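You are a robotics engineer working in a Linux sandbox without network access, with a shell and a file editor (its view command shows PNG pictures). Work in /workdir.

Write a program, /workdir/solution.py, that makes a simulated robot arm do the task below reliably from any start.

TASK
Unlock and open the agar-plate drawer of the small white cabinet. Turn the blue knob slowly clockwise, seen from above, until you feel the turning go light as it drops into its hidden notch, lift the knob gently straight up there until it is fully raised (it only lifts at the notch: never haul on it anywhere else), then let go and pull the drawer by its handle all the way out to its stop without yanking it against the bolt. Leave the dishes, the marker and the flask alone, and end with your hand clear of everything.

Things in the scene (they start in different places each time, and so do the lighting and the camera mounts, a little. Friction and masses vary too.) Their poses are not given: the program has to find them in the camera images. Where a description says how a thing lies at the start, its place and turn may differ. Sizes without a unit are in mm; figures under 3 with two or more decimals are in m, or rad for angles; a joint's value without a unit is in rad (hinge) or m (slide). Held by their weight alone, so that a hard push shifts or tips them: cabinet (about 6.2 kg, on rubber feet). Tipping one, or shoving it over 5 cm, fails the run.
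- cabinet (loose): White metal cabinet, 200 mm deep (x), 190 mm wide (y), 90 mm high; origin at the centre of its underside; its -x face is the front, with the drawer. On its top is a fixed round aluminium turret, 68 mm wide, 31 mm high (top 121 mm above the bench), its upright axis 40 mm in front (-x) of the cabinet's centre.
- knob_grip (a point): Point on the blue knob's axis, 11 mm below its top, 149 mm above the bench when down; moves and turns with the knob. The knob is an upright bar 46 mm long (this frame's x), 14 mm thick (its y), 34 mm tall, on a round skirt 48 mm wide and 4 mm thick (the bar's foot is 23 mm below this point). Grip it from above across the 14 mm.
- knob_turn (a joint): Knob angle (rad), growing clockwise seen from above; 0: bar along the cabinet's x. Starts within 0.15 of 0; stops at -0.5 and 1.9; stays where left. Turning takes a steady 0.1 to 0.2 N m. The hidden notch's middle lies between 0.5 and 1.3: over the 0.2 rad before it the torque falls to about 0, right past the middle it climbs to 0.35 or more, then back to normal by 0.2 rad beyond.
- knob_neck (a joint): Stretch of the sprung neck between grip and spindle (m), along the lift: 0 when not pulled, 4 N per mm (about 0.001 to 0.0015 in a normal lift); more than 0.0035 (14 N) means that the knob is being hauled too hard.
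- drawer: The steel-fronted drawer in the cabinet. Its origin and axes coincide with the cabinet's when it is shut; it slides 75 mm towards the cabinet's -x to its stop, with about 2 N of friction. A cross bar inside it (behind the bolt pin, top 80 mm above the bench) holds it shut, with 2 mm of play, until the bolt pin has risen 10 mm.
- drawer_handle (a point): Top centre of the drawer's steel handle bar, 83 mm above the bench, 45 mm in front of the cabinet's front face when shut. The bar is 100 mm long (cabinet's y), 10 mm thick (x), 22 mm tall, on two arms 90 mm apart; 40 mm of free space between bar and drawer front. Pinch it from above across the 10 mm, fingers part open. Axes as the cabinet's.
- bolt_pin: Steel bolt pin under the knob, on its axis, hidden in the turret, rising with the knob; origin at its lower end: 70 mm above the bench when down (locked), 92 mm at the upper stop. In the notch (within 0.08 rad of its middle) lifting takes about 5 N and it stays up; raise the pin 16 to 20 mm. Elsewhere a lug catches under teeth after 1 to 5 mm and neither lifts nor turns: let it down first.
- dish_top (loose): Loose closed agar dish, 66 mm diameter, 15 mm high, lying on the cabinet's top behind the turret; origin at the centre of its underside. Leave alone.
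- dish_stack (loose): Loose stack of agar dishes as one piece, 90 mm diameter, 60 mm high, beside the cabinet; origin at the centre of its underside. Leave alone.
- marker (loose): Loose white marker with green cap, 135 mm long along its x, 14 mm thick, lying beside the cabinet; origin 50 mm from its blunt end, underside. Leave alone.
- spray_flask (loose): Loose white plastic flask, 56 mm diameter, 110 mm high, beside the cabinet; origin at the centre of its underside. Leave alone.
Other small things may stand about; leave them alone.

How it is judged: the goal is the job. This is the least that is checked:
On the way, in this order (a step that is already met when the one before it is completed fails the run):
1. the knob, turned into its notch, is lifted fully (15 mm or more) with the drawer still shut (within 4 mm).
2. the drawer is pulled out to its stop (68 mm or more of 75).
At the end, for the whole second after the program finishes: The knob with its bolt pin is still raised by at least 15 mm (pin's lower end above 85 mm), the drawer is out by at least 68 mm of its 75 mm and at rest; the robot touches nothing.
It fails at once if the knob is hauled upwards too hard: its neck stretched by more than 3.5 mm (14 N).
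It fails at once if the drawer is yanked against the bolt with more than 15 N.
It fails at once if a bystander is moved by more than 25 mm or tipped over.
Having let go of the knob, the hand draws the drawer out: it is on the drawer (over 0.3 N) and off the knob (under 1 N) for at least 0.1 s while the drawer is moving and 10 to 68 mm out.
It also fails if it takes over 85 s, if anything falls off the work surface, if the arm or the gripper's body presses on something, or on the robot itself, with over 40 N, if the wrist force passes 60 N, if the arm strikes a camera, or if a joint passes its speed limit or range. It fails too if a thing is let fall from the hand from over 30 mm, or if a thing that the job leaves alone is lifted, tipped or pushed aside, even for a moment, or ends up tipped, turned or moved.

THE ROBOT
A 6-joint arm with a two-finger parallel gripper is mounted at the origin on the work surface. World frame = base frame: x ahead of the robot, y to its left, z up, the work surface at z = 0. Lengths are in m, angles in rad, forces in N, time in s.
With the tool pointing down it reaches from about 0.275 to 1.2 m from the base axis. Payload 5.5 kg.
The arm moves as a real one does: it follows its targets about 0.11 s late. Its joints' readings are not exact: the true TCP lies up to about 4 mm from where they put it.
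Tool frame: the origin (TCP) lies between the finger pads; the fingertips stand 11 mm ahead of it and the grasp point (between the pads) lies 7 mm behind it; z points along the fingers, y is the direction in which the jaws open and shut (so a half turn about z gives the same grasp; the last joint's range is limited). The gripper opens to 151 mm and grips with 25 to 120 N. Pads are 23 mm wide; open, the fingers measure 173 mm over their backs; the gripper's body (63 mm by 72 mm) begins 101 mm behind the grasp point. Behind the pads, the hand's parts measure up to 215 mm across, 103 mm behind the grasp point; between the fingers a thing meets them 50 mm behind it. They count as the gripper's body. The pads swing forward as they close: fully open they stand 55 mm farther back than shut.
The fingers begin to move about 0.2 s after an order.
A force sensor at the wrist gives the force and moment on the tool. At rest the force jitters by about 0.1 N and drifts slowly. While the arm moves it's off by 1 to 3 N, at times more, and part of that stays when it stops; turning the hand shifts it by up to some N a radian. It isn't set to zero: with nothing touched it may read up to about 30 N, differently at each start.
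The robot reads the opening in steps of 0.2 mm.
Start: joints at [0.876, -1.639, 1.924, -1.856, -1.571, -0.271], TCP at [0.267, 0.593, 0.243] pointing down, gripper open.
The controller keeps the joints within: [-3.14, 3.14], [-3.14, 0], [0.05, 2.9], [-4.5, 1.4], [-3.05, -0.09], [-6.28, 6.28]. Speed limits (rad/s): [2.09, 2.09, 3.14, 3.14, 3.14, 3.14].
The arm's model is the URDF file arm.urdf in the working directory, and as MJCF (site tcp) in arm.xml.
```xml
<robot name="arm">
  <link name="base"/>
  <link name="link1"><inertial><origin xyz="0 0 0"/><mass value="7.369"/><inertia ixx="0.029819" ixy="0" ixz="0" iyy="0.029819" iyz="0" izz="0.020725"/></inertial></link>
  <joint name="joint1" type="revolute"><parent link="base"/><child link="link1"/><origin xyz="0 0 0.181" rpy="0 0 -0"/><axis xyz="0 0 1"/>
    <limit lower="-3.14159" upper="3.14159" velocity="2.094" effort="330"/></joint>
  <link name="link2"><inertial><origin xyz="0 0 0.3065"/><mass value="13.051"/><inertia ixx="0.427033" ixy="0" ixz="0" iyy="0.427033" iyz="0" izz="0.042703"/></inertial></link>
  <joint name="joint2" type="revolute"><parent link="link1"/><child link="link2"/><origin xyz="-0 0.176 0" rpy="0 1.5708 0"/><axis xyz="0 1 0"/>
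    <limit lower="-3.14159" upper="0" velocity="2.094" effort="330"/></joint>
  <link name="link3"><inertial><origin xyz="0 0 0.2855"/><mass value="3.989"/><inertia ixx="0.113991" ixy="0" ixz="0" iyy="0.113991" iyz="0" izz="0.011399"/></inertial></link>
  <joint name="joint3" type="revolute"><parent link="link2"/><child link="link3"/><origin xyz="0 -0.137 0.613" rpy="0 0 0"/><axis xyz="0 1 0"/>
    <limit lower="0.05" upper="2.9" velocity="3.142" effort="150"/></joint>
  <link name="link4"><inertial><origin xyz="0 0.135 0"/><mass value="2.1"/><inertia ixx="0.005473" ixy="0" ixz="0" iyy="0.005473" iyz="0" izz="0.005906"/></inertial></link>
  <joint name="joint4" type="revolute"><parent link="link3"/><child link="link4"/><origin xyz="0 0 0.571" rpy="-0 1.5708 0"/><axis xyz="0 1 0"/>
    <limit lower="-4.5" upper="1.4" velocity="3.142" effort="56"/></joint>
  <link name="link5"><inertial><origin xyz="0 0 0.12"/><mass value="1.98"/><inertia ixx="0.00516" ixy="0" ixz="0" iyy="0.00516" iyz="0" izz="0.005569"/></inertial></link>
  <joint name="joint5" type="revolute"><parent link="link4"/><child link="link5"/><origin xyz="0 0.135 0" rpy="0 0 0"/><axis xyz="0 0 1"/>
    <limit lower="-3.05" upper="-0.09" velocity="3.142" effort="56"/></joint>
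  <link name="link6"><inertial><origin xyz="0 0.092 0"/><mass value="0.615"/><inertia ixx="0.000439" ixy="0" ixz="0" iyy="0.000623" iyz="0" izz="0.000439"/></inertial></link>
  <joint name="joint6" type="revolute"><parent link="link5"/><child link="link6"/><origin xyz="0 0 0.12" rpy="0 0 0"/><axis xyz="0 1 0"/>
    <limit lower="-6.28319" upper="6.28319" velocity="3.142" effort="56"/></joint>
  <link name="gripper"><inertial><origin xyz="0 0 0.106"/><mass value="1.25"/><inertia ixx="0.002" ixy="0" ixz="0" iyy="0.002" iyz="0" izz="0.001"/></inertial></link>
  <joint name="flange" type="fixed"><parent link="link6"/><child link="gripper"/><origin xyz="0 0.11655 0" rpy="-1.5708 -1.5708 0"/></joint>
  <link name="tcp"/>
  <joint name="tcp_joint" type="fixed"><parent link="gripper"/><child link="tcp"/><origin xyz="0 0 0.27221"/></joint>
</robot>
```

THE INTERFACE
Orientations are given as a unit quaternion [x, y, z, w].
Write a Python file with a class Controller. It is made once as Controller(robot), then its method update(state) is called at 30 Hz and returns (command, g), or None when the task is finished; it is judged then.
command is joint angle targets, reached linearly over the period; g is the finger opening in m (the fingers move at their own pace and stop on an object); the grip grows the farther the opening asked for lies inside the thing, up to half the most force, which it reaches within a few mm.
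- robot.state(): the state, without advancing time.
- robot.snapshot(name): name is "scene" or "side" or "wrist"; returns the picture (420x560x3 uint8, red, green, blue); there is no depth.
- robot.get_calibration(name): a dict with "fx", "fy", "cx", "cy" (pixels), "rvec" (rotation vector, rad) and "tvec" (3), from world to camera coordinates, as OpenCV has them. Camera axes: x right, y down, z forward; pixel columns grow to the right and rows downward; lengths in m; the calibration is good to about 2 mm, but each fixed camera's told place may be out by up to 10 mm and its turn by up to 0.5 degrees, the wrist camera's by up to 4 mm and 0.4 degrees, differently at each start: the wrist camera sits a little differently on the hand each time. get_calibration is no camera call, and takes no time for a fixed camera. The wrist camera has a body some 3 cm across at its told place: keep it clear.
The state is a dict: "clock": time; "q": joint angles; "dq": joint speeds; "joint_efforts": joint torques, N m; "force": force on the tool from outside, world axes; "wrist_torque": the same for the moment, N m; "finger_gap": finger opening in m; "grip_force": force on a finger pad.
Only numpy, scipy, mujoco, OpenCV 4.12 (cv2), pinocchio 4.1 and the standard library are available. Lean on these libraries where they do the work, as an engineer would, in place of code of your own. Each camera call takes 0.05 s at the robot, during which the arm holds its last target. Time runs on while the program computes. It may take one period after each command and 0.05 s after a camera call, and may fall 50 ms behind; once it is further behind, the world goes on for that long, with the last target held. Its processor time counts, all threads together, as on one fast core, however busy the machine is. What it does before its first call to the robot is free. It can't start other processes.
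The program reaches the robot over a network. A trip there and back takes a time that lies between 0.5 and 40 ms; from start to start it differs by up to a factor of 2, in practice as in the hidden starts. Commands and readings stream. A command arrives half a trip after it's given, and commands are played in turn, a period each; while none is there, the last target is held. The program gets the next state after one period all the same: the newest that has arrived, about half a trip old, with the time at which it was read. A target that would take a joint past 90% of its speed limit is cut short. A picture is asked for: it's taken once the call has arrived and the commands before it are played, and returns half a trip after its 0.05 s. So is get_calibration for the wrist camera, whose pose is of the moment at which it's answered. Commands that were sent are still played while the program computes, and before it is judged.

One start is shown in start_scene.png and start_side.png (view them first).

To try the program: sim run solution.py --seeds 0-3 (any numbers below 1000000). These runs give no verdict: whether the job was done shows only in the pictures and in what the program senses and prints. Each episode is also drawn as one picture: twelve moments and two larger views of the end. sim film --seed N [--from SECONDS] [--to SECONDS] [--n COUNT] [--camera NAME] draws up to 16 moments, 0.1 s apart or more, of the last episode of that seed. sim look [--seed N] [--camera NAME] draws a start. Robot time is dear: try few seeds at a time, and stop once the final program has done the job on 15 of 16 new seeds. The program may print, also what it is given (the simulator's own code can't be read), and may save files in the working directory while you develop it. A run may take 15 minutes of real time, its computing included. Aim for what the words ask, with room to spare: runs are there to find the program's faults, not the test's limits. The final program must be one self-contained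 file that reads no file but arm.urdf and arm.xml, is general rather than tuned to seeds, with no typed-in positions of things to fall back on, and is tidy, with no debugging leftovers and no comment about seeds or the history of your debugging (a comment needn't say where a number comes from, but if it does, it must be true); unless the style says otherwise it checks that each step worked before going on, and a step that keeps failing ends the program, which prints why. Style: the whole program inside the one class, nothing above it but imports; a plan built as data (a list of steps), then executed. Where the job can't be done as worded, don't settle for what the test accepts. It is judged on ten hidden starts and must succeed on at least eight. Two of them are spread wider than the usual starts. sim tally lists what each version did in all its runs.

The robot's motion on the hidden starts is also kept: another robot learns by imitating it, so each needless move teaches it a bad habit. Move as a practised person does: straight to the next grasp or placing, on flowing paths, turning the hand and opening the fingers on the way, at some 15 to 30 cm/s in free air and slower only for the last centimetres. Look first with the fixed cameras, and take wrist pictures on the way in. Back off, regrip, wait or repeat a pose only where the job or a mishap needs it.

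View /workdir/start_scene.png

View /workdir/start_side.png

```bash
cd /workdir; ls -la; cat arm.xml; sim --help; sim run --help; sim look --help; sim film --help; nproc
```

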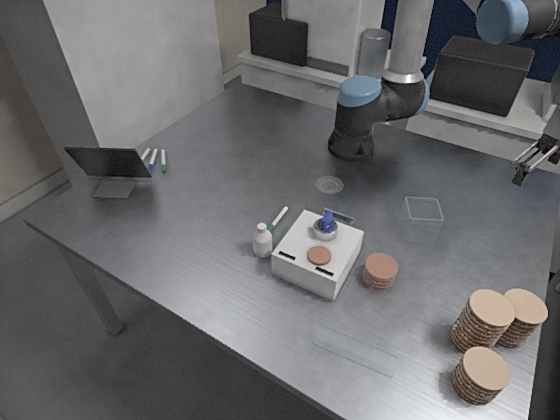

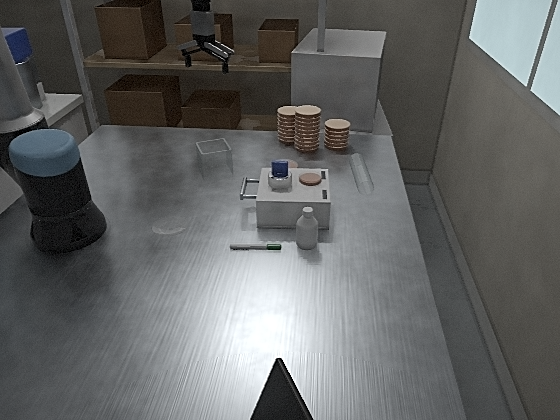

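```text
total 664
drwxr-xr-x  3 agent agent   4096 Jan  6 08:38 .
drwxr-xr-x 23 root  root    4096 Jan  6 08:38 ..
-rw-r--r--  1 agent agent   2863 Jan  1  1970 arm.urdf
-rw-r--r--  1 agent agent   1917 Jan  1  1970 arm.xml
drwxr-xr-x  2 agent agent   4096 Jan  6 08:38 pics
-rw-r--r--  1 agent agent 319890 Jan  1  1970 start_scene.png
-rw-r--r--  1 agent agent 334010 Jan  1  1970 start_side.png
<mujoco model="arm">
  <compiler angle="radian" eulerseq="XYZ"/>
  <worldbody>
    <body name="link1" pos="0 0 0.181" euler="0 0 -0">
      <joint name="joint1" axis="0 0 1" range="-3.14159 3.14159" armature="7.42"/>
      <inertial pos="0 0 0" mass="7.369" fullinertia="0.029819 0.029819 0.020725 0 0 0"/>
      <body name="link2" pos="-0 0.176 0" euler="0 1.5708 0">
        <joint name="joint2" axis="0 1 0" range="-3.14159 0" armature="7.43"/>
        <inertial pos="0 0 0.3065" mass="13.051" fullinertia="0.427033 0.427033 0.042703 0 0 0"/>
        <body name="link3" pos="0 -0.137 0.613" euler="0 0 0">
          <joint name="joint3" axis="0 1 0" range="0.05 2.9" armature="2.79"/>
          <inertial pos="0 0 0.2855" mass="3.989" fullinertia="0.113991 0.113991 0.011399 0 0 0"/>
          <body name="link4" pos="0 0 0.571" euler="-0 1.5708 0">
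            <joint name="joint4" axis="0 1 0" range="-4.5 1.4" armature="0.85"/>
            <inertial pos="0 0.135 0" mass="2.1" fullinertia="0.005473 0.005473 0.005906 0 0 0"/>
            <body name="link5" pos="0 0.135 0" euler="0 0 0">
              <joint name="joint5" axis="0 0 1" range="-3.05 -0.09" armature="0.842"/>
              <inertial pos="0 0 0.12" mass="1.98" fullinertia="0.00516 0.00516 0.005569 0 0 0"/>
              <body name="link6" pos="0 0 0.12" euler="0 0 0">
                <joint name="joint6" axis="0 1 0" range="-6.28319 6.28319" armature="0.833"/>
                <inertial pos="0 0.092 0" mass="0.615" fullinertia="0.000439 0.000623 0.000439 0 0 0"/>
                <body name="gripper" pos="0 0.11655 0" euler="-1.5708 -1.5708 0">
                  <inertial pos="0 0 0.106" mass="1.25" diaginertia="0.002 0.002 0.001"/>
                  <site name="tcp" pos="0 0 0.27221"/>
                </body>
              </body>
            </body>
          </body>
        </body>
      </body>
    </body>
  </worldbody>
</mujoco>usage: sim [-h] {run,look,film,tally} ...

positional arguments:
  {run,look,film,tally}

options:
  -h, --help            show this help message and exit
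usage: sim run [-h] [--seeds SEEDS] [--film] program

positional arguments:
  program

options:
  -h, --help     show this help message and exit
  --seeds SEEDS
  --film
usage: sim look [-h] [--seed SEED] [--camera CAMERA]

options:
  -h, --help       show this help message and exit
  --seed SEED
  --camera CAMERA
usage: sim film [-h] [--seed SEED] [--from START] [--to STOP] [--n N]
                [--camera CAMERA]

options:
  -h, --help       show this help message and exit
  --seed SEED
  --from START
  --to STOP
  --n N
  --camera CAMERA
4
```

```bash
cd /workdir; for s in 1 2 3; do sim look --seed $s; done; sim look --seed 1 --camera wrist; ls -la pics; sim tally; python -V; python -c "import matplotlib; print('mpl')"
```

```text
picture: /workdir/pics/look_1.png
picture: /workdir/pics/look_2.png
picture: /workdir/pics/look_3.png
picture: /workdir/pics/look_4.png
total 1244
drwxr-xr-x 2 agent agent   4096 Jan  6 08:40 .
drwxr-xr-x 3 agent agent   4096 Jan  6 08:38 ..
-rw-r--r-- 1 agent agent 325097 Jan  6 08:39 look_1.png
-rw-r--r-- 1 agent agent 311754 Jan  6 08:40 look_2.png
-rw-r--r-- 1 agent agent 311345 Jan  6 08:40 look_3.png
-rw-r--r-- 1 agent agent 306766 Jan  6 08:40 look_4.png
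no runs yet
Python 3.13.15
Traceback (most recent call last):
  File "<string>", line 1, in <module>
    import matplotlib; print('mpl')
    ^^^^^^^^^^^^^^^^^
ModuleNotFoundError: No module named 'matplotlib'
```

View /workdir/pics/look_1.png

View /workdir/pics/look_2.png

View /workdir/pics/look_4.png

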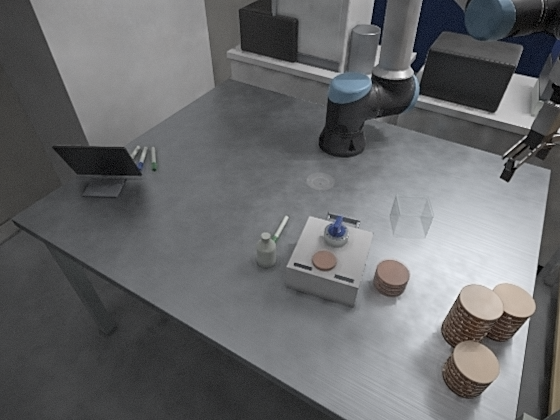

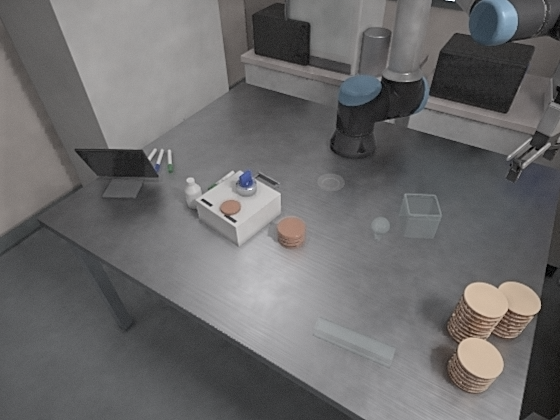

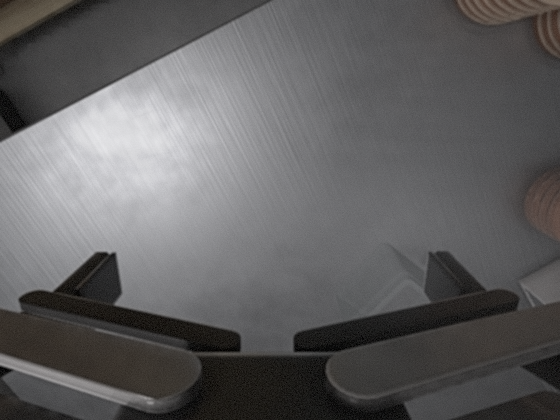

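```bash
cd /workdir; mkdir -p data; cat > cap.py <<'E'
import numpy as np, pickle, time, os
class Controller:
    def __init__(s, robot):
        s.r=robot
        d={'state':robot.state()}
        for n in ('scene','side','wrist'):
            d[n]=(robot.snapshot(n),robot.get_calibration(n))
        k=len(os.listdir('data'))
        pickle.dump(d,open('data/c_%d_%d.pkl'%(time.time()*1000%1e9,os.getpid()),'wb'))
        print(d['state'],[d[n][1] for n in ('scene','side','wrist')])
    def update(s,st): return None
E
time sim run cap.py --seeds 0-7; ls data pics
```

```text
seed 0: ran (1.54 s)
  peaks (forces smoothed over 0.04 s; joint_speed as a share of its limit): {'wrist_N': 0.05, 'joint_speed': 0.0}
  printed:
    {'clock': 0.0, 'q': array([ 0.87598284, -1.63870942,  1.92423281, -1.85629355, -1.57079973,
           -0.27104474]), 'dq': array([ 4.28754083e-04, -3.41451261e-04, -8.08212248e-04, -8.06924253e-05,
           -6.89853036e-04,  1.83490494e-04]), 'joint_efforts': array([ 6.83396710e-03, -4.03226634e+01, -4.71437359e+01, -4.51907440e+00,
            2.18391465e-04,  2.53350736e-03]), 'force': array([  8.82056636,  17.13693251, -28.71608599]), 'wrist_torque': array([ 0.40689778, -0.51516647, -0.18146818]), 'grip_force': 0.0, 'finger_gap': 0.150708} [{'fx': 383.83995779415227, 'fy': 383.83995779415227, 'cx': 280.1524886369664, 'cy': 212.17939208012785, 'rvec': array([ 1.24500405,  2.27984948, -0.93781622]), 'tvec': array([ 0.26844083, -0.27099156,  1.58746492])}, {'fx': 445.12642628157266, 'fy': 445.12642628157266, 'cx': 282.6518620769219, 'cy': 206.5037590680381, 'rvec': array([ 2.10674139,  0.1335965 , -0.0673724 ]), 'tvec': array([-0.5768456 ,  0.06693777,  1.23540463])}, {'fx': 379.0094839594517, 'fy': 379.0094839594517, 'cx': 281.7900529026691, 'cy': 211.01283640024414, 'rvec': array([-2.75246431,  0.59246293,  0.09871449]), 'tvec': array([-0.00201668,  0.5496688 ,  0.67076953])}]
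seed 1: ran (1.59 s)
  peaks (forces smoothed over 0.04 s; joint_speed as a share of its limit): {'wrist_N': 0.05, 'joint_speed': 0.0}
  printed:
    {'clock': 0.0, 'q': array([ 0.87600365, -1.63869034,  1.92420378, -1.85631427, -1.57079385,
           -0.27098968]), 'dq': array([-1.42633422e-04,  6.13370806e-05, -6.86345143e-04,  2.28806387e-04,
            9.00140036e-04,  9.04450309e-04]), 'joint_efforts': array([ 8.21889534e-03, -4.03310380e+01, -4.71405750e+01, -4.51812596e+00,
            7.27567755e-03,  5.92620278e-03]), 'force': array([  2.60275345, -16.20608812,  -7.40129526]), 'wrist_torque': array([-0.16740608,  0.07410941, -0.2073056 ]), 'grip_force': 0.0, 'finger_gap': 0.150708} [{'fx': 383.83995779415227, 'fy': 383.83995779415227, 'cx': 280.1524886369664, 'cy': 212.17939208012785, 'rvec': array([ 1.27512608,  2.24872943, -0.93801063]), 'tvec': array([ 0.25080158, -0.2896511 ,  1.56046974])}, {'fx': 445.12642628157266, 'fy': 445.12642628157266, 'cx': 282.6518620769219, 'cy': 206.5037590680381, 'rvec': array([ 2.12556651,  0.09468756, -0.0880729 ]), 'tvec': array([-0.57597313,  0.08845984,  1.23215933])}, {'fx': 379.0094839594517, 'fy': 379.0094839594517, 'cx': 281.7900529026691, 'cy': 211.01283640024414, 'rvec': array([-2.75246425,  0.59246288,  0.09871436]), 'tvec': array([-0.00201657,  0.54966851,  0.67077059])}]
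seed 2: ran (1.57 s)
  peaks (forces smoothed over 0.04 s; joint_speed as a share of its limit): {'wrist_N': 0.05, 'joint_speed': 0.0}
  printed:
    {'clock': 0.0, 'q': array([ 0.87603167, -1.63868963,  1.92421716, -1.85629549, -1.5708165 ,
           -0.27097298]), 'dq': array([-0.00024567, -0.00045455,  0.00054468,  0.00056132,  0.00049977,
           -0.00042407]), 'joint_efforts': array([ 6.85690988e-03, -4.03366676e+01, -4.71439855e+01, -4.51920172e+00,
            7.97889328e-04, -4.62147151e-03]), 'force': array([ -0.65784767,  -6.2832744 , -24.60849301]), 'wrist_torque': array([ 0.24075531,  0.32185051, -0.08725117]), 'grip_force': 0.0, 'finger_gap': 0.150708} [{'fx': 383.83995779415227, 'fy': 383.83995779415227, 'cx': 280.1524886369664, 'cy': 212.17939208012785, 'rvec': array([ 1.26393501,  2.27440155, -0.96809418]), 'tvec': array([ 0.28759492, -0.28734939,  1.58792756])}, {'fx': 445.12642628157266, 'fy': 445.12642628157266, 'cx': 282.6518620769219, 'cy': 206.5037590680381, 'rvec': array([ 2.14793506,  0.13217457, -0.05055012]), 'tvec': array([-0.5916358 ,  0.05646915,  1.23347339])}, {'fx': 379.0094839594517, 'fy': 379.0094839594517, 'cx': 281.7900529026691, 'cy': 211.01283640024414, 'rvec': array([-2.75246426,  0.59246292,  0.09871451]), 'tvec': array([-0.00201502,  0.54966701,  0.67077098])}]
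seed 3: ran (1.57 s)
  peaks (forces smoothed over 0.04 s; joint_speed as a share of its limit): {'wrist_N': 0.05, 'joint_speed': 0.0}
  printed:
    {'clock': 0.0, 'q': array([ 0.87601148, -1.63869338,  1.92419637, -1.85629786, -1.57076583,
           -0.27100065]), 'dq': array([-0.00038175,  0.00032852,  0.00010966,  0.00072579, -0.00016412,
           -0.00023003]), 'joint_efforts': array([ 1.51165045e-03, -4.03461257e+01, -4.71454242e+01, -4.51203673e+00,
            3.81159417e-03, -9.36939434e-04]), 'force': array([ 8.04888437, -0.10302661,  0.6136439 ]), 'wrist_torque': array([-0.00462149, -0.10502265, -0.04784092]), 'grip_force': 0.0, 'finger_gap': 0.150708} [{'fx': 383.83995779415227, 'fy': 383.83995779415227, 'cx': 280.1524886369664, 'cy': 212.17939208012785, 'rvec': array([ 1.26424181,  2.27284739, -0.95725792]), 'tvec': array([ 0.28940242, -0.28679808,  1.58468279])}, {'fx': 445.12642628157266, 'fy': 445.12642628157266, 'cx': 282.6518620769219, 'cy': 206.5037590680381, 'rvec': array([ 2.11952616,  0.12960461, -0.0598669 ]), 'tvec': array([-0.56806099,  0.06962414,  1.20818359])}, {'fx': 379.0094839594517, 'fy': 379.0094839594517, 'cx': 281.7900529026691, 'cy': 211.01283640024414, 'rvec': array([-2.75246426,  0.59246292,  0.09871451]), 'tvec': array([-0.00201613,  0.54966818,  0.67077015])}]
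seed 4: ran (1.55 s)
  peaks (forces smoothed over 0.04 s; joint_speed as a share of its limit): {'wrist_N': 0.05, 'joint_speed': 0.0}
  printed:
    {'clock': 0.0, 'q': array([ 0.87600856, -1.63868947,  1.92421129, -1.85628116, -1.57078951,
           -0.27100207]), 'dq': array([-7.47366001e-05,  1.11342573e-04, -2.15782883e-04, -1.05627054e-04,
           -3.82257562e-04,  3.80038235e-04]), 'joint_efforts': array([ 5.74313348e-03, -4.03416228e+01, -4.71454528e+01, -4.51666909e+00,
           -4.91360734e-03, -3.51590133e-03]), 'force': array([-19.95172328,  -1.60444096,  -6.07204592]), 'wrist_torque': array([ 0.02188067,  0.61696221, -0.21989552]), 'grip_force': 0.0, 'finger_gap': 0.150708} [{'fx': 383.83995779415227, 'fy': 383.83995779415227, 'cx': 280.1524886369664, 'cy': 212.17939208012785, 'rvec': array([ 1.27017166,  2.24184599, -0.97061233]), 'tvec': array([ 0.2425745 , -0.25974515,  1.60375235])}, {'fx': 445.12642628157266, 'fy': 445.12642628157266, 'cx': 282.6518620769219, 'cy': 206.5037590680381, 'rvec': array([ 2.11397216,  0.17282429, -0.09686647]), 'tvec': array([-0.54392233,  0.06336979,  1.28635071])}, {'fx': 379.0094839594517, 'fy': 379.0094839594517, 'cx': 281.7900529026691, 'cy': 211.01283640024414, 'rvec': array([-2.75246431,  0.59246293,  0.09871449]), 'tvec': array([-0.0020169 ,  0.54966897,  0.67077087])}]
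seed 5: ran (1.53 s)
  peaks (forces smoothed over 0.04 s; joint_speed as a share of its limit): {'wrist_N': 0.05, 'joint_speed': 0.0}
  printed:
    {'clock': 0.0, 'q': array([ 0.87601305, -1.63871154,  1.92420587, -1.8563296 , -1.57078555,
           -0.27102822]), 'dq': array([ 0.00024009,  0.00078771, -0.00038359, -0.00047428,  0.00025377,
            0.0001705 ]), 'joint_efforts': array([ 6.37484699e-03, -4.03533278e+01, -4.71518496e+01, -4.51372551e+00,
           -6.62770204e-03,  2.95221450e-03]), 'force': array([  3.99794982, -20.1842789 ,  -3.91899796]), 'wrist_torque': array([-1.21809129, -0.40631426,  0.84042767]), 'grip_force': 0.0, 'finger_gap': 0.150708} [{'fx': 383.83995779415227, 'fy': 383.83995779415227, 'cx': 280.1524886369664, 'cy': 212.17939208012785, 'rvec': array([ 1.2150012 ,  2.28916931, -0.95086829]), 'tvec': array([ 0.30468062, -0.26232164,  1.57692253])}, {'fx': 445.12642628157266, 'fy': 445.12642628157266, 'cx': 282.6518620769219, 'cy': 206.5037590680381, 'rvec': array([ 2.10933278,  0.09517248, -0.08210151]), 'tvec': array([-0.56171738,  0.11151835,  1.23346973])}, {'fx': 379.0094839594517, 'fy': 379.0094839594517, 'cx': 281.7900529026691, 'cy': 211.01283640024414, 'rvec': array([-2.75246446,  0.5924628 ,  0.09871449]), 'tvec': array([-0.00201515,  0.54966723,  0.67077024])}]
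seed 6: ran (1.58 s)
  peaks (forces smoothed over 0.04 s; joint_speed as a share of its limit): {'wrist_N': 0.05, 'joint_speed': 0.0}
  printed:
    {'clock': 0.0, 'q': array([ 0.87598097, -1.63871496,  1.92420512, -1.85630679, -1.57082342,
           -0.27097657]), 'dq': array([-4.31111239e-04,  6.28069740e-04,  8.01112542e-05, -1.70867902e-04,
           -2.65602241e-04,  4.41681543e-04]), 'joint_efforts': array([ 3.75722029e-03, -4.03422968e+01, -4.71444080e+01, -4.51068417e+00,
            6.90997282e-03,  2.83468873e-03]), 'force': array([-9.02134729, 22.74664092,  2.54731052]), 'wrist_torque': array([0.5900336 , 0.21714193, 0.08536003]), 'grip_force': 0.0, 'finger_gap': 0.150708} [{'fx': 383.83995779415227, 'fy': 383.83995779415227, 'cx': 280.1524886369664, 'cy': 212.17939208012785, 'rvec': array([ 1.26701434,  2.27345705, -0.9388591 ]), 'tvec': array([ 0.26405026, -0.28611927,  1.58222159])}, {'fx': 445.12642628157266, 'fy': 445.12642628157266, 'cx': 282.6518620769219, 'cy': 206.5037590680381, 'rvec': array([ 2.10031172,  0.17440317, -0.05774527]), 'tvec': array([-0.56650265,  0.06845807,  1.24527774])}, {'fx': 379.0094839594517, 'fy': 379.0094839594517, 'cx': 281.7900529026691, 'cy': 211.01283640024414, 'rvec': array([-2.75246427,  0.59246276,  0.09871444]), 'tvec': array([-0.00201655,  0.54966847,  0.67077054])}]
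seed 7: ran (1.57 s)
  peaks (forces smoothed over 0.04 s; joint_speed as a share of its limit): {'wrist_N': 0.05, 'joint_speed': 0.0}
  printed:
    {'clock': 0.0, 'q': array([ 0.8759886 , -1.63868876,  1.92420069, -1.8563376 , -1.57078934,
           -0.27102148]), 'dq': array([-3.13920142e-04, -5.31061596e-05,  6.28970988e-05,  3.37607788e-04,
            6.84246328e-04, -2.94127416e-04]), 'joint_efforts': array([ 5.57730187e-03, -4.03350964e+01, -4.71495844e+01, -4.50459355e+00,
           -4.09567538e-03, -8.90266963e-03]), 'force': array([  4.7690341 , -15.98623838,   1.79204166]), 'wrist_torque': array([-0.33597778, -0.10594685, -0.00910132]), 'grip_force': 0.0, 'finger_gap': 0.150708} [{'fx': 383.83995779415227, 'fy': 383.83995779415227, 'cx': 280.1524886369664, 'cy': 212.17939208012785, 'rvec': array([ 1.27575598,  2.25969085, -0.97012847]), 'tvec': array([ 0.27801522, -0.2749734 ,  1.55156544])}, {'fx': 445.12642628157266, 'fy': 445.12642628157266, 'cx': 282.6518620769219, 'cy': 206.5037590680381, 'rvec': array([ 2.12606333,  0.09825944, -0.0897697 ]), 'tvec': array([-0.55199686,  0.08557418,  1.24941358])}, {'fx': 379.0094839594517, 'fy': 379.0094839594517, 'cx': 281.7900529026691, 'cy': 211.01283640024414, 'rvec': array([-2.75246426,  0.59246292,  0.09871451]), 'tvec': array([-0.00201684,  0.54966882,  0.67077207])}]
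8 run
data:
c_224836492_1138.pkl
c_224836550_1139.pkl
c_224837055_1136.pkl
c_224837647_1135.pkl
c_224844168_1691.pkl
c_224845090_1694.pkl
c_224845685_1697.pkl
c_224846505_1700.pkl

pics:
look_1.png
look_2.png
look_3.png
look_4.png

real	0m18.386s
user	0m0.047s
sys	0m0.013s
```

```bash
cd /workdir; cat > v1.py <<'E'
import numpy as np,pickle,glob,cv2,mujoco
from scipy.spatial.transform import Rotation as Ro
fs=sorted(glob.glob('data/c_*'))
def blobs(im):
    f=im.astype(np.float32); r,g,b=f[...,0],f[...,1],f[...,2]
    m=((b-np.maximum(r,g))>0.28*b+5).astype(np.uint8)
    n,l,st,c=cv2.connectedComponentsWithStats(m)
    return [(c[i],st[i,4]) for i in range(1,n) if st[i,4]>20]
def ray(c,p):
    R=cv2.Rodrigues(c['rvec'])[0]; o=-R.T@c['tvec']; d=R.T@np.array([(p[0]-c['cx'])/c['fx'],(p[1]-c['cy'])/c['fy'],1]); return o,d
tiles=[]
for f in fs:
    d=pickle.load(open(f,'rb'))
    P={}
    for n in('scene','side'):
        P[n]=[]
        for p,a in blobs(d[n][0]):
            o,v=ray(d[n][1],p); x=o+v*(0.14-o[2])/v[2]; P[n].append((x,p,a))
    best=min(((np.linalg.norm(a[0]-b[0]),a,b) for a in P['scene'] for b in P['side']),key=lambda t:t[0])
    print(f,round(best[0],4),best[1][0].round(3),best[1][2],best[2][2],len(P['scene']),len(P['side']))
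    t=[]
    for n,b in zip(('scene','side'),best[1:]):
        t.append(cv2.resize(cv2.getRectSubPix(d[n][0],(130,120),(b[1][0],b[1][1]+20)),None,fx=3,fy=3,interpolation=cv2.INTER_CUBIC))
    tiles.append(np.hstack(t))
cv2.imwrite('t.png',np.vstack([np.hstack(tiles[i:i+2]) for i in range(0,8,2)])[...,::-1])
m=mujoco.MjModel.from_xml_path('arm.xml');D=mujoco.MjData(m);D.qpos[:]=d['state']['q'];mujoco.mj_kinematics(m,D)
Rt=D.site_xmat[0].reshape(3,3);pt=D.site_xpos[0];print(Rt,pt)
c=d['wrist'][1];R=cv2.Rodrigues(c['rvec'])[0];o=-R.T@c['tvec'];print(Rt.T@(o-pt),Rt.T@R.T)
for n in('scene','side'):print(ray(d[n][1],(280,210)))
E
python v1.py
```

View /workdir/t.png

```text
data/c_224836492_1138.pkl 0.0056 [ 0.654 -0.069  0.14 ] 145 74 2 3
data/c_224836550_1139.pkl 0.0281 [0.585 0.228 0.14 ] 106 168 9 2
data/c_224837055_1136.pkl 0.0259 [ 0.549 -0.12   0.14 ] 127 295 1 59
data/c_224837647_1135.pkl 0.019 [0.614 0.074 0.14 ] 67 218 1 58
Traceback (most recent call last):
  File "/workdir/v1.py", line 19, in <module>
    best=min(((np.linalg.norm(a[0]-b[0]),a,b) for a in P['scene'] for b in P['side']),key=lambda t:t[0])
ValueError: min() iterable argument is empty
```

```text
The path /workdir/t.png does not exist. Please provide a valid path.
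```

```bash
cd /workdir; cat > v2.py <<'E'
import numpy as np,pickle,glob,cv2
fs=sorted(glob.glob('data/c_*'))
ds=[pickle.load(open(f,'rb')) for f in fs]
t=[np.hstack([d['scene'][0][100:380,100:500],d['side'][0][60:340,100:500]]) for d in ds]
cv2.imwrite('t.png',np.vstack([np.hstack(t[i:i+2]) for i in range(0,8,2)])[...,::-1])
E
python v2.py
```

View /workdir/t.png

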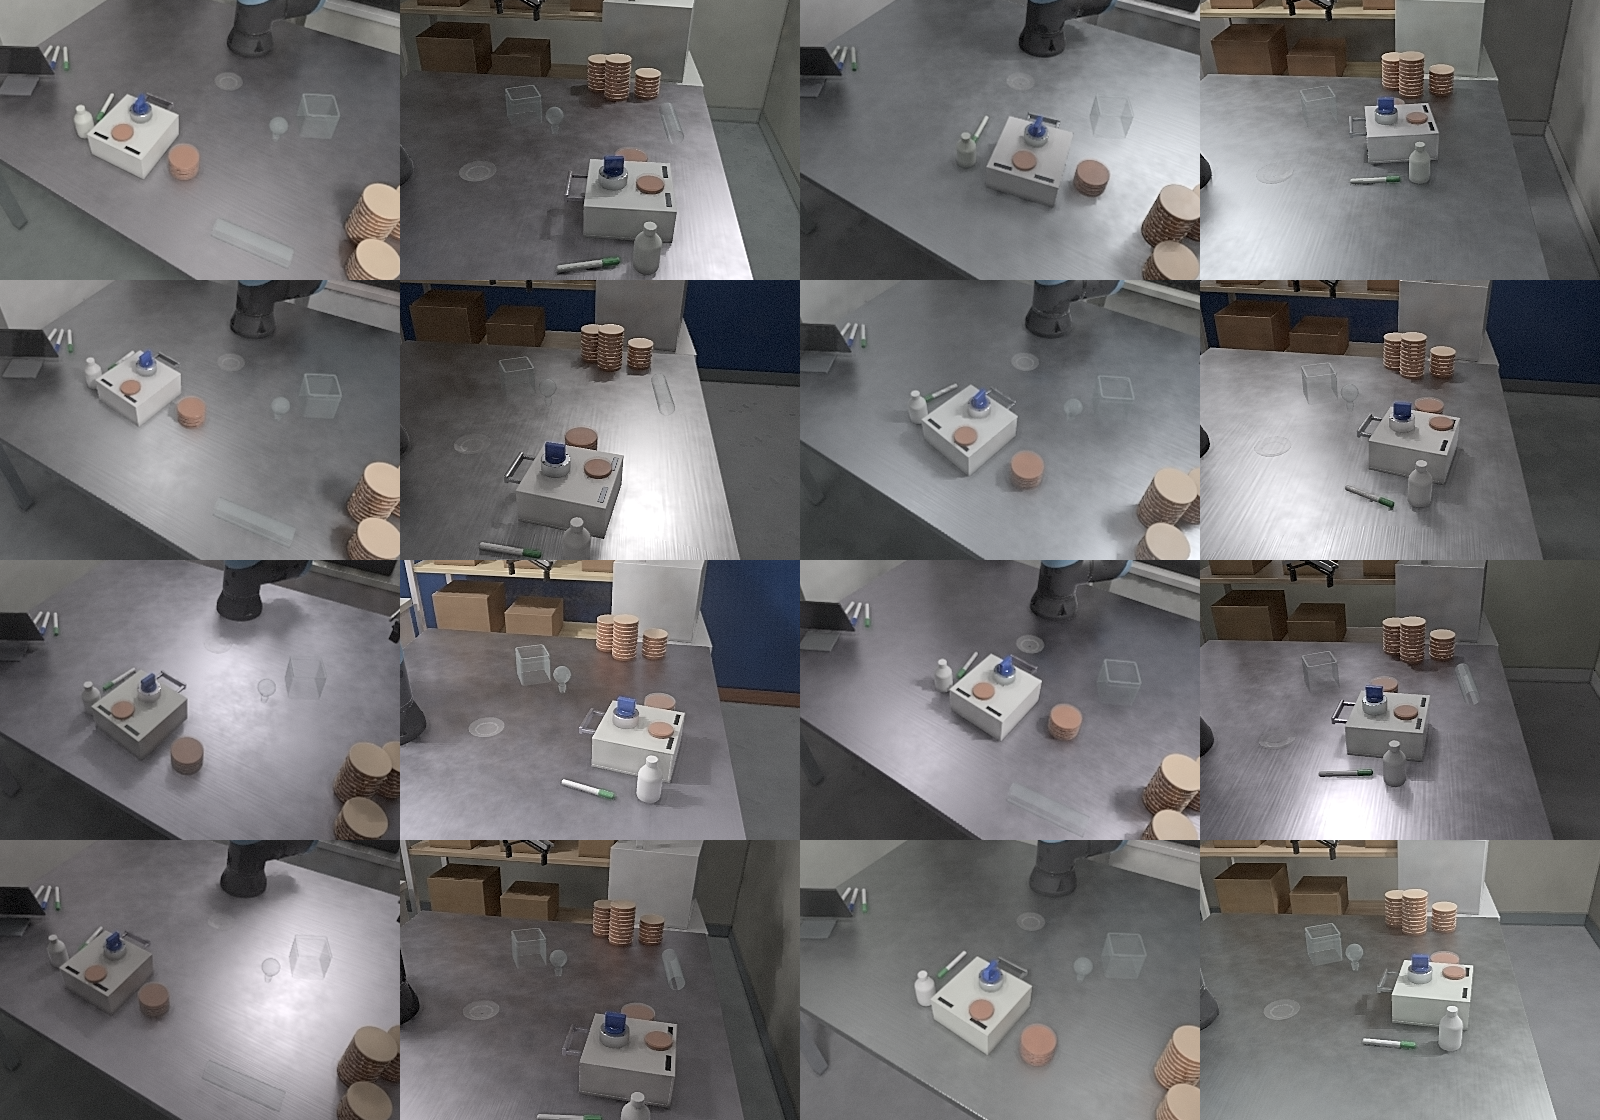

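```bash
cd /workdir; cat > v3.py <<'E'
import numpy as np,pickle,glob,cv2,mujoco
np.set_printoptions(precision=4,suppress=True)
fs=sorted(glob.glob('data/c_*'))
ds=[pickle.load(open(f,'rb')) for f in fs]
d=ds[0]
m=mujoco.MjModel.from_xml_path('arm.xml');D=mujoco.MjData(m);D.qpos[:]=d['state']['q'];mujoco.mj_kinematics(m,D)
Rt=D.site_xmat[0].reshape(3,3);pt=D.site_xpos[0];print(Rt,pt)
c=d['wrist'][1];R=cv2.Rodrigues(c['rvec'])[0];o=-R.T@c['tvec'];print(Rt.T@(o-pt),Rt.T@R.T)
for n in('scene','side'):
    c=d[n][1];R=cv2.Rodrigues(c['rvec'])[0];print(-R.T@c['tvec'])
t=[d['wrist'][0] for d in ds[:6]]
cv2.imwrite('t.png',np.vstack([np.hstack(t[i:i+3]) for i in range(0,6,3)])[...,::-1])
t=[]
for d in ds:
  for n in ('scene','side'):
    f=cv2.GaussianBlur(d[n][0].astype(np.float32),(0,0),0.8); r,g,b=f[...,0],f[...,1],f[...,2]
    t.append(np.clip((b-(r+g)/2)/(b+10)*400,0,255).astype(np.uint8))
cv2.imwrite('t2.png',cv2.resize(np.vstack([np.hstack(t[i:i+4]) for i in range(0,16,4)]),None,fx=.75,fy=.75))
E
python v3.py
```

View /workdir/t.png

View /workdir/t2.png

```text
[[ 0.4112  0.9115 -0.    ]
 [ 0.9115 -0.4112  0.    ]
 [-0.     -0.     -1.    ]] [0.2673 0.5925 0.243 ]
[ 0.0882  0.002  -0.2121] [[-0.0002 -0.9455 -0.3257]
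 [ 1.     -0.0003  0.0003]
 [-0.0004 -0.3257  0.9455]]
[1.2776 0.4658 0.9099]
[ 0.6739 -0.9197  0.6981]
```

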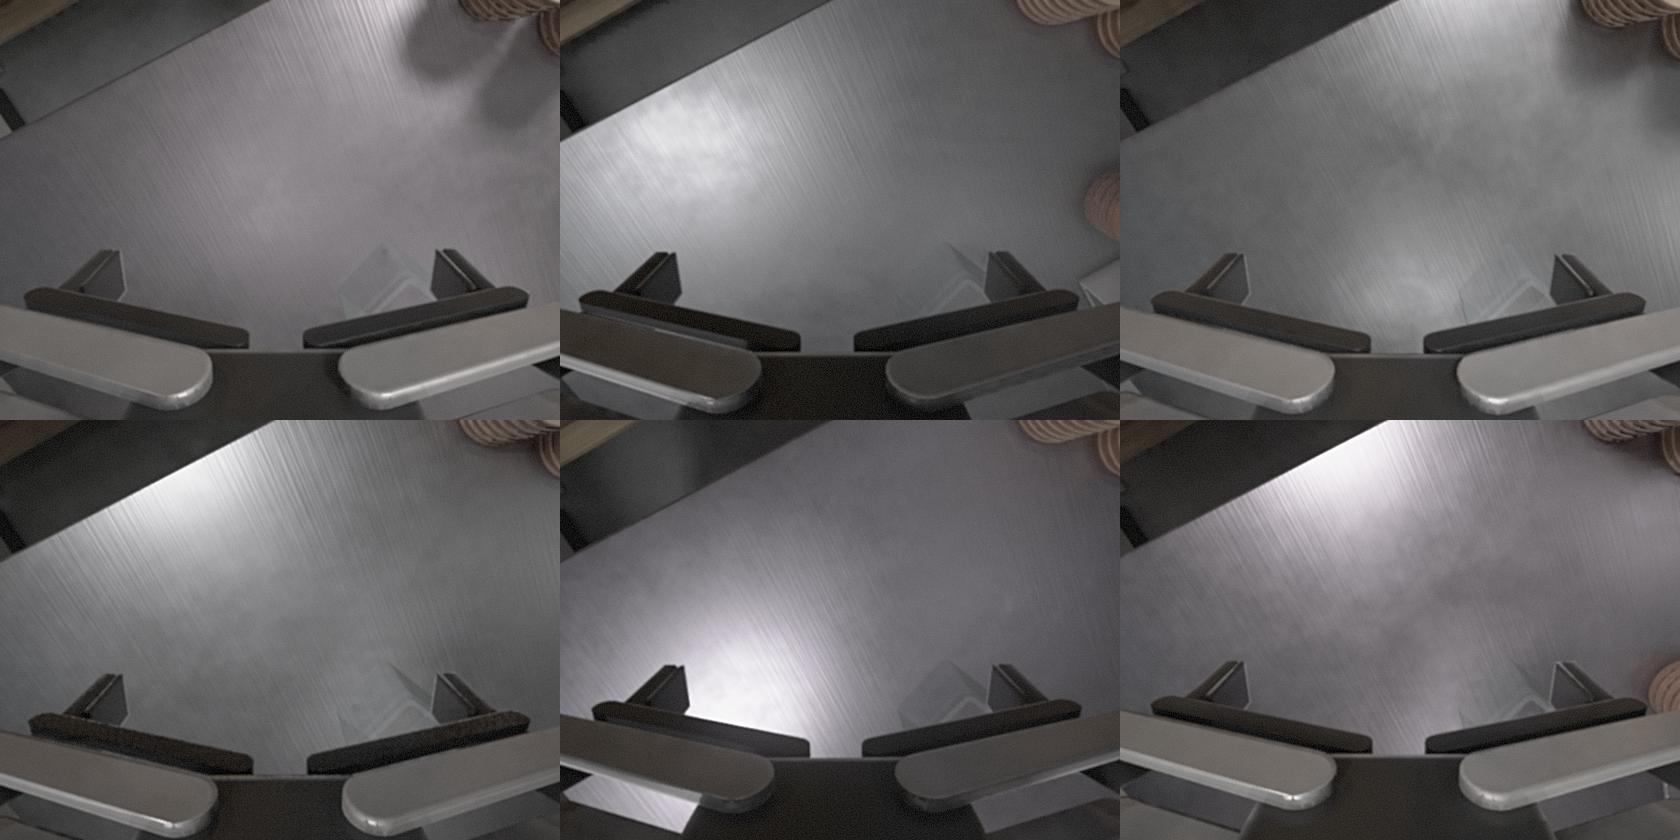

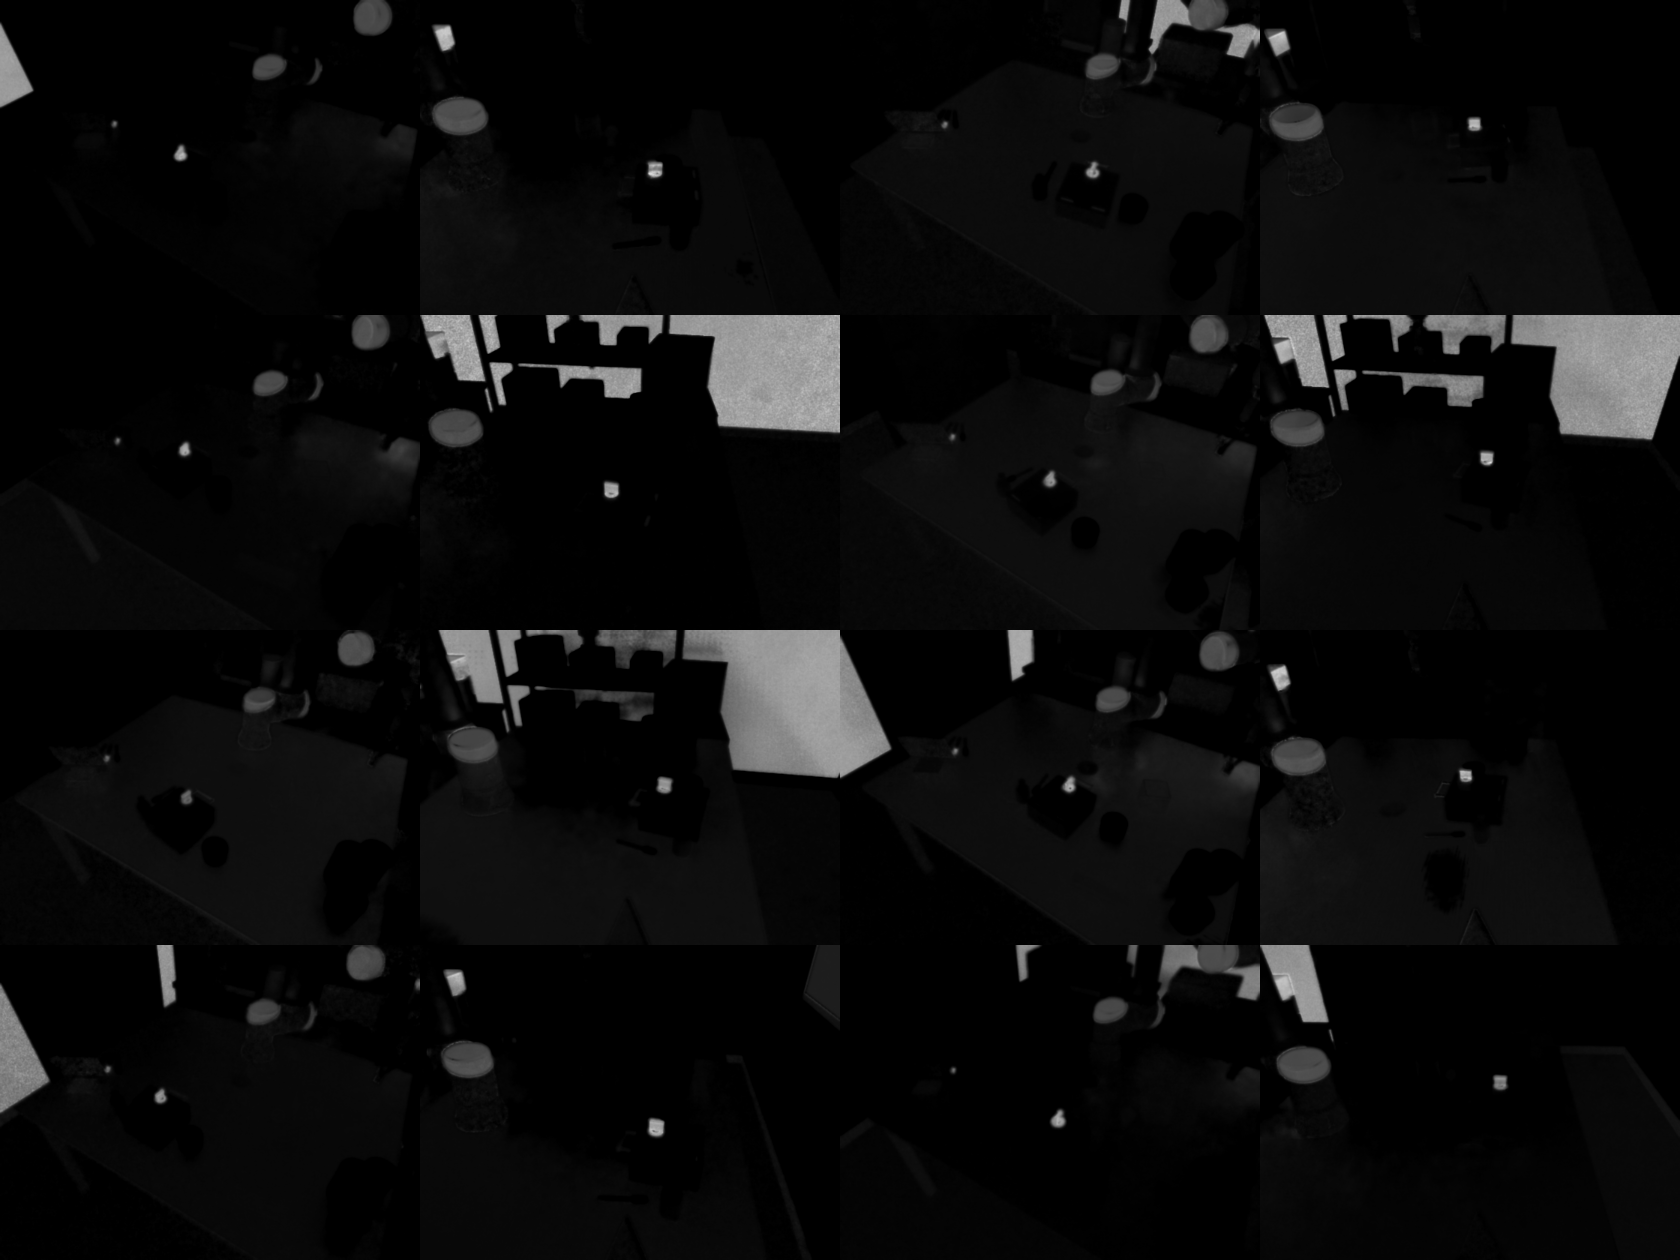

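```bash
cd /workdir; cat > base.py <<'E'
import numpy as np, cv2, mujoco
from scipy.spatial.transform import Rotation
class Base:
    @staticmethod
    def rot_z(a):
        c,s=np.cos(a),np.sin(a); return np.array([[c,-s,0],[s,c,0],[0,0,1.]])
    @staticmethod
    def make_view(image,cal):
        R=cv2.Rodrigues(np.asarray(cal['rvec'],float))[0]
        rgb=cv2.GaussianBlur(image.astype(np.float32),(0,0),0.8)
        r,g,b=cv2.split(rgb)
        return dict(R=R,eye=-R.T@np.asarray(cal['tvec']),f=np.array([cal['fx'],cal['fy']]),c=np.array([cal['cx'],cal['cy']]),
            blue=(b-(r+g)/2)/(b+10),light=np.log((r+g+b)/3+15))
    @staticmethod
    def project(v,p):
        q=(p-v['eye'])@v['R'].T
        return q[...,:2]/q[...,2:]*v['f']+v['c']
    @staticmethod
    def on_plane(v,px,z):
        d=v['R'].T@np.append((px-v['c'])/v['f'],1); return v['eye']+d*(z-v['eye'][2])/d[2]
    def blue_spots(self,v):
        n,_,st,c=cv2.connectedComponentsWithStats((v['blue']>0.2).astype(np.uint8))
        out=[]
        for i in range(1,n):
            p=self.on_plane(v,c[i],0.138)
            depth=(v['R']@(p-v['eye']))[2]
            area=st[i,4]*(depth/v['f'][0])**2
            if depth>0 and 6e-4<area<45e-4 and 0.275<np.hypot(*p[:2])<1.2: out.append((p,area))
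        return out
    def outline(self,n=16):
        c=np.array([[-.06,-.095,.09],[.14,-.095,.09],[.14,.095,.09],[-.06,.095,.09]])
        seg=[(c[i],c[(i+1)%4]) for i in range(4)]
        u=np.linspace(.06,.94,n)[:,None]
        P=np.vstack([a+(b-a)*u for a,b in seg]);T=np.vstack([np.tile((b-a)/np.linalg.norm(b-a),(n,1)) for a,b in seg])
        return P,T
    def profiles(self,v,ch,P,T,reach):
        px=self.project(v,P);t=self.project(v,P+1e-3*T)-px;t/=np.linalg.norm(t,axis=-1,keepdims=True)
        nrm=np.stack([t[...,1],-t[...,0]],-1)
        o=np.arange(-reach-1,reach+2,dtype=float)
        g=(px[...,None,:]+nrm[...,None,:]*o[:,None]).astype(np.float32)
        s=cv2.remap(v[ch],g.reshape(-1,len(o),2),None,cv2.INTER_LINEAR,borderMode=cv2.BORDER_REPLICATE).reshape(g.shape[:-1])
        return px,nrm,(s[...,2:]-s[...,:-2])/2
    def yaw_scores(self,v,p,yaws):
        P,T=self.outline()
        R=np.array([self.rot_z(a).T for a in yaws])
        _,_,g=self.profiles(v,'light',P@R+[p[0],p[1],0],T@R,2)
        g=np.clip(g,-.05,.05).reshape(len(yaws),4,-1,5)
        return np.abs(g.mean(2)).max(-1).mean(1)/.05
    def coarse(self,views):
        yaws=np.arange(-np.pi,np.pi,.025)
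        best=[]
        for a,aa in self.blue_spots(views[0]):
            for b,ba in self.blue_spots(views[1]):
                if np.linalg.norm(a-b)<.06:
                    s=[self.yaw_scores(v,p,yaws) for v,p in zip(views,(a,b))]
                    S=(s[0]+s[1])/2;k=S.argmax()
                    best.append((S[k],(a+b)/2,yaws[k],a,b,aa,ba,[(yaws[x.argmax()],x.max()) for x in s],S[np.abs(yaws-yaws[k])>.15].max()))
        return sorted(best,key=lambda t:-t[0])
E
cat > v4.py <<'E'
from base import *
import pickle,glob,time
np.set_printoptions(precision=3,suppress=True,legacy='1.25')
B=Base();t=[]
for f in sorted(glob.glob('data/c_*')):
    d=pickle.load(open(f,'rb'));t0=time.time()
    vs=[B.make_view(*d[n]) for n in('scene','side')];r=B.coarse(vs)
    print(len(r),round(time.time()-t0,3),*[np.round(x,4) for x in r[0][:7]],np.round(r[0][7],3).ravel(),round(r[0][8],2))
    s,_,yaw,a,b=r[0][:5]
    for n,v,p in zip(('scene','side'),vs,(a,b)):
        c=B.project(v,p)+[0,20];im=cv2.resize(cv2.getRectSubPix(d[n][0],(130,120),tuple(c)),None,fx=3,fy=3,interpolation=cv2.INTER_CUBIC)
        P,T=B.outline()
        for q in B.project(v,P@B.rot_z(yaw).T+[p[0],p[1],0]): cv2.circle(im,tuple(np.round((q-c+[65,60])*3-.5).astype(int)),1,(255,0,0),-1)
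        t.append(im)
cv2.imwrite('t.png',np.vstack([np.hstack(t[i:i+4]) for i in range(0,16,4)])[...,::-1])
E
python v4.py
```

View /workdir/t.png

```text
1 0.048 0.8526 [ 0.651 -0.079  0.138] 0.0334 [ 0.651 -0.07   0.138] [ 0.65  -0.089  0.138] 0.0019 0.0018 [0.033 0.939 0.008 0.772] 0.4
1 0.046 0.8209 [0.575 0.217 0.138] 0.1584 [0.58  0.227 0.138] [0.57  0.206 0.138] 0.0017 0.0021 [0.183 0.74  0.208 0.914] 0.39
1 0.041 0.786 [ 0.547 -0.131  0.138] -0.1416 [ 0.546 -0.121  0.138] [ 0.547 -0.141  0.138] 0.0019 0.0018 [-0.192  0.73  -0.142  0.873] 0.35
1 0.05 0.9561 [0.618 0.067 0.138] -0.1916 [0.613 0.069 0.138] [0.623 0.064 0.138] 0.0018 0.0019 [-0.192  0.964 -0.192  0.948] 0.39
1 0.047 0.9028 [0.659 0.006 0.138] -0.1416 [0.658 0.009 0.138] [0.66  0.003 0.138] 0.0012 0.002 [-0.142  0.867 -0.167  0.941] 0.39
1 0.041 0.9384 [0.538 0.085 0.138] -0.0666 [0.541 0.081 0.138] [0.535 0.088 0.138] 0.002 0.0016 [-0.067  0.96  -0.117  0.923] 0.44
1 0.04 0.899 [ 0.663 -0.129  0.138] -0.0416 [ 0.666 -0.129  0.138] [ 0.66  -0.129  0.138] 0.0016 0.0021 [-0.067  0.893 -0.042  0.912] 0.34
1 0.041 0.9588 [0.65  0.106 0.138] -0.1166 [0.651 0.109 0.138] [0.648 0.104 0.138] 0.002 0.0019 [-0.117  0.96  -0.117  0.958] 0.43
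```

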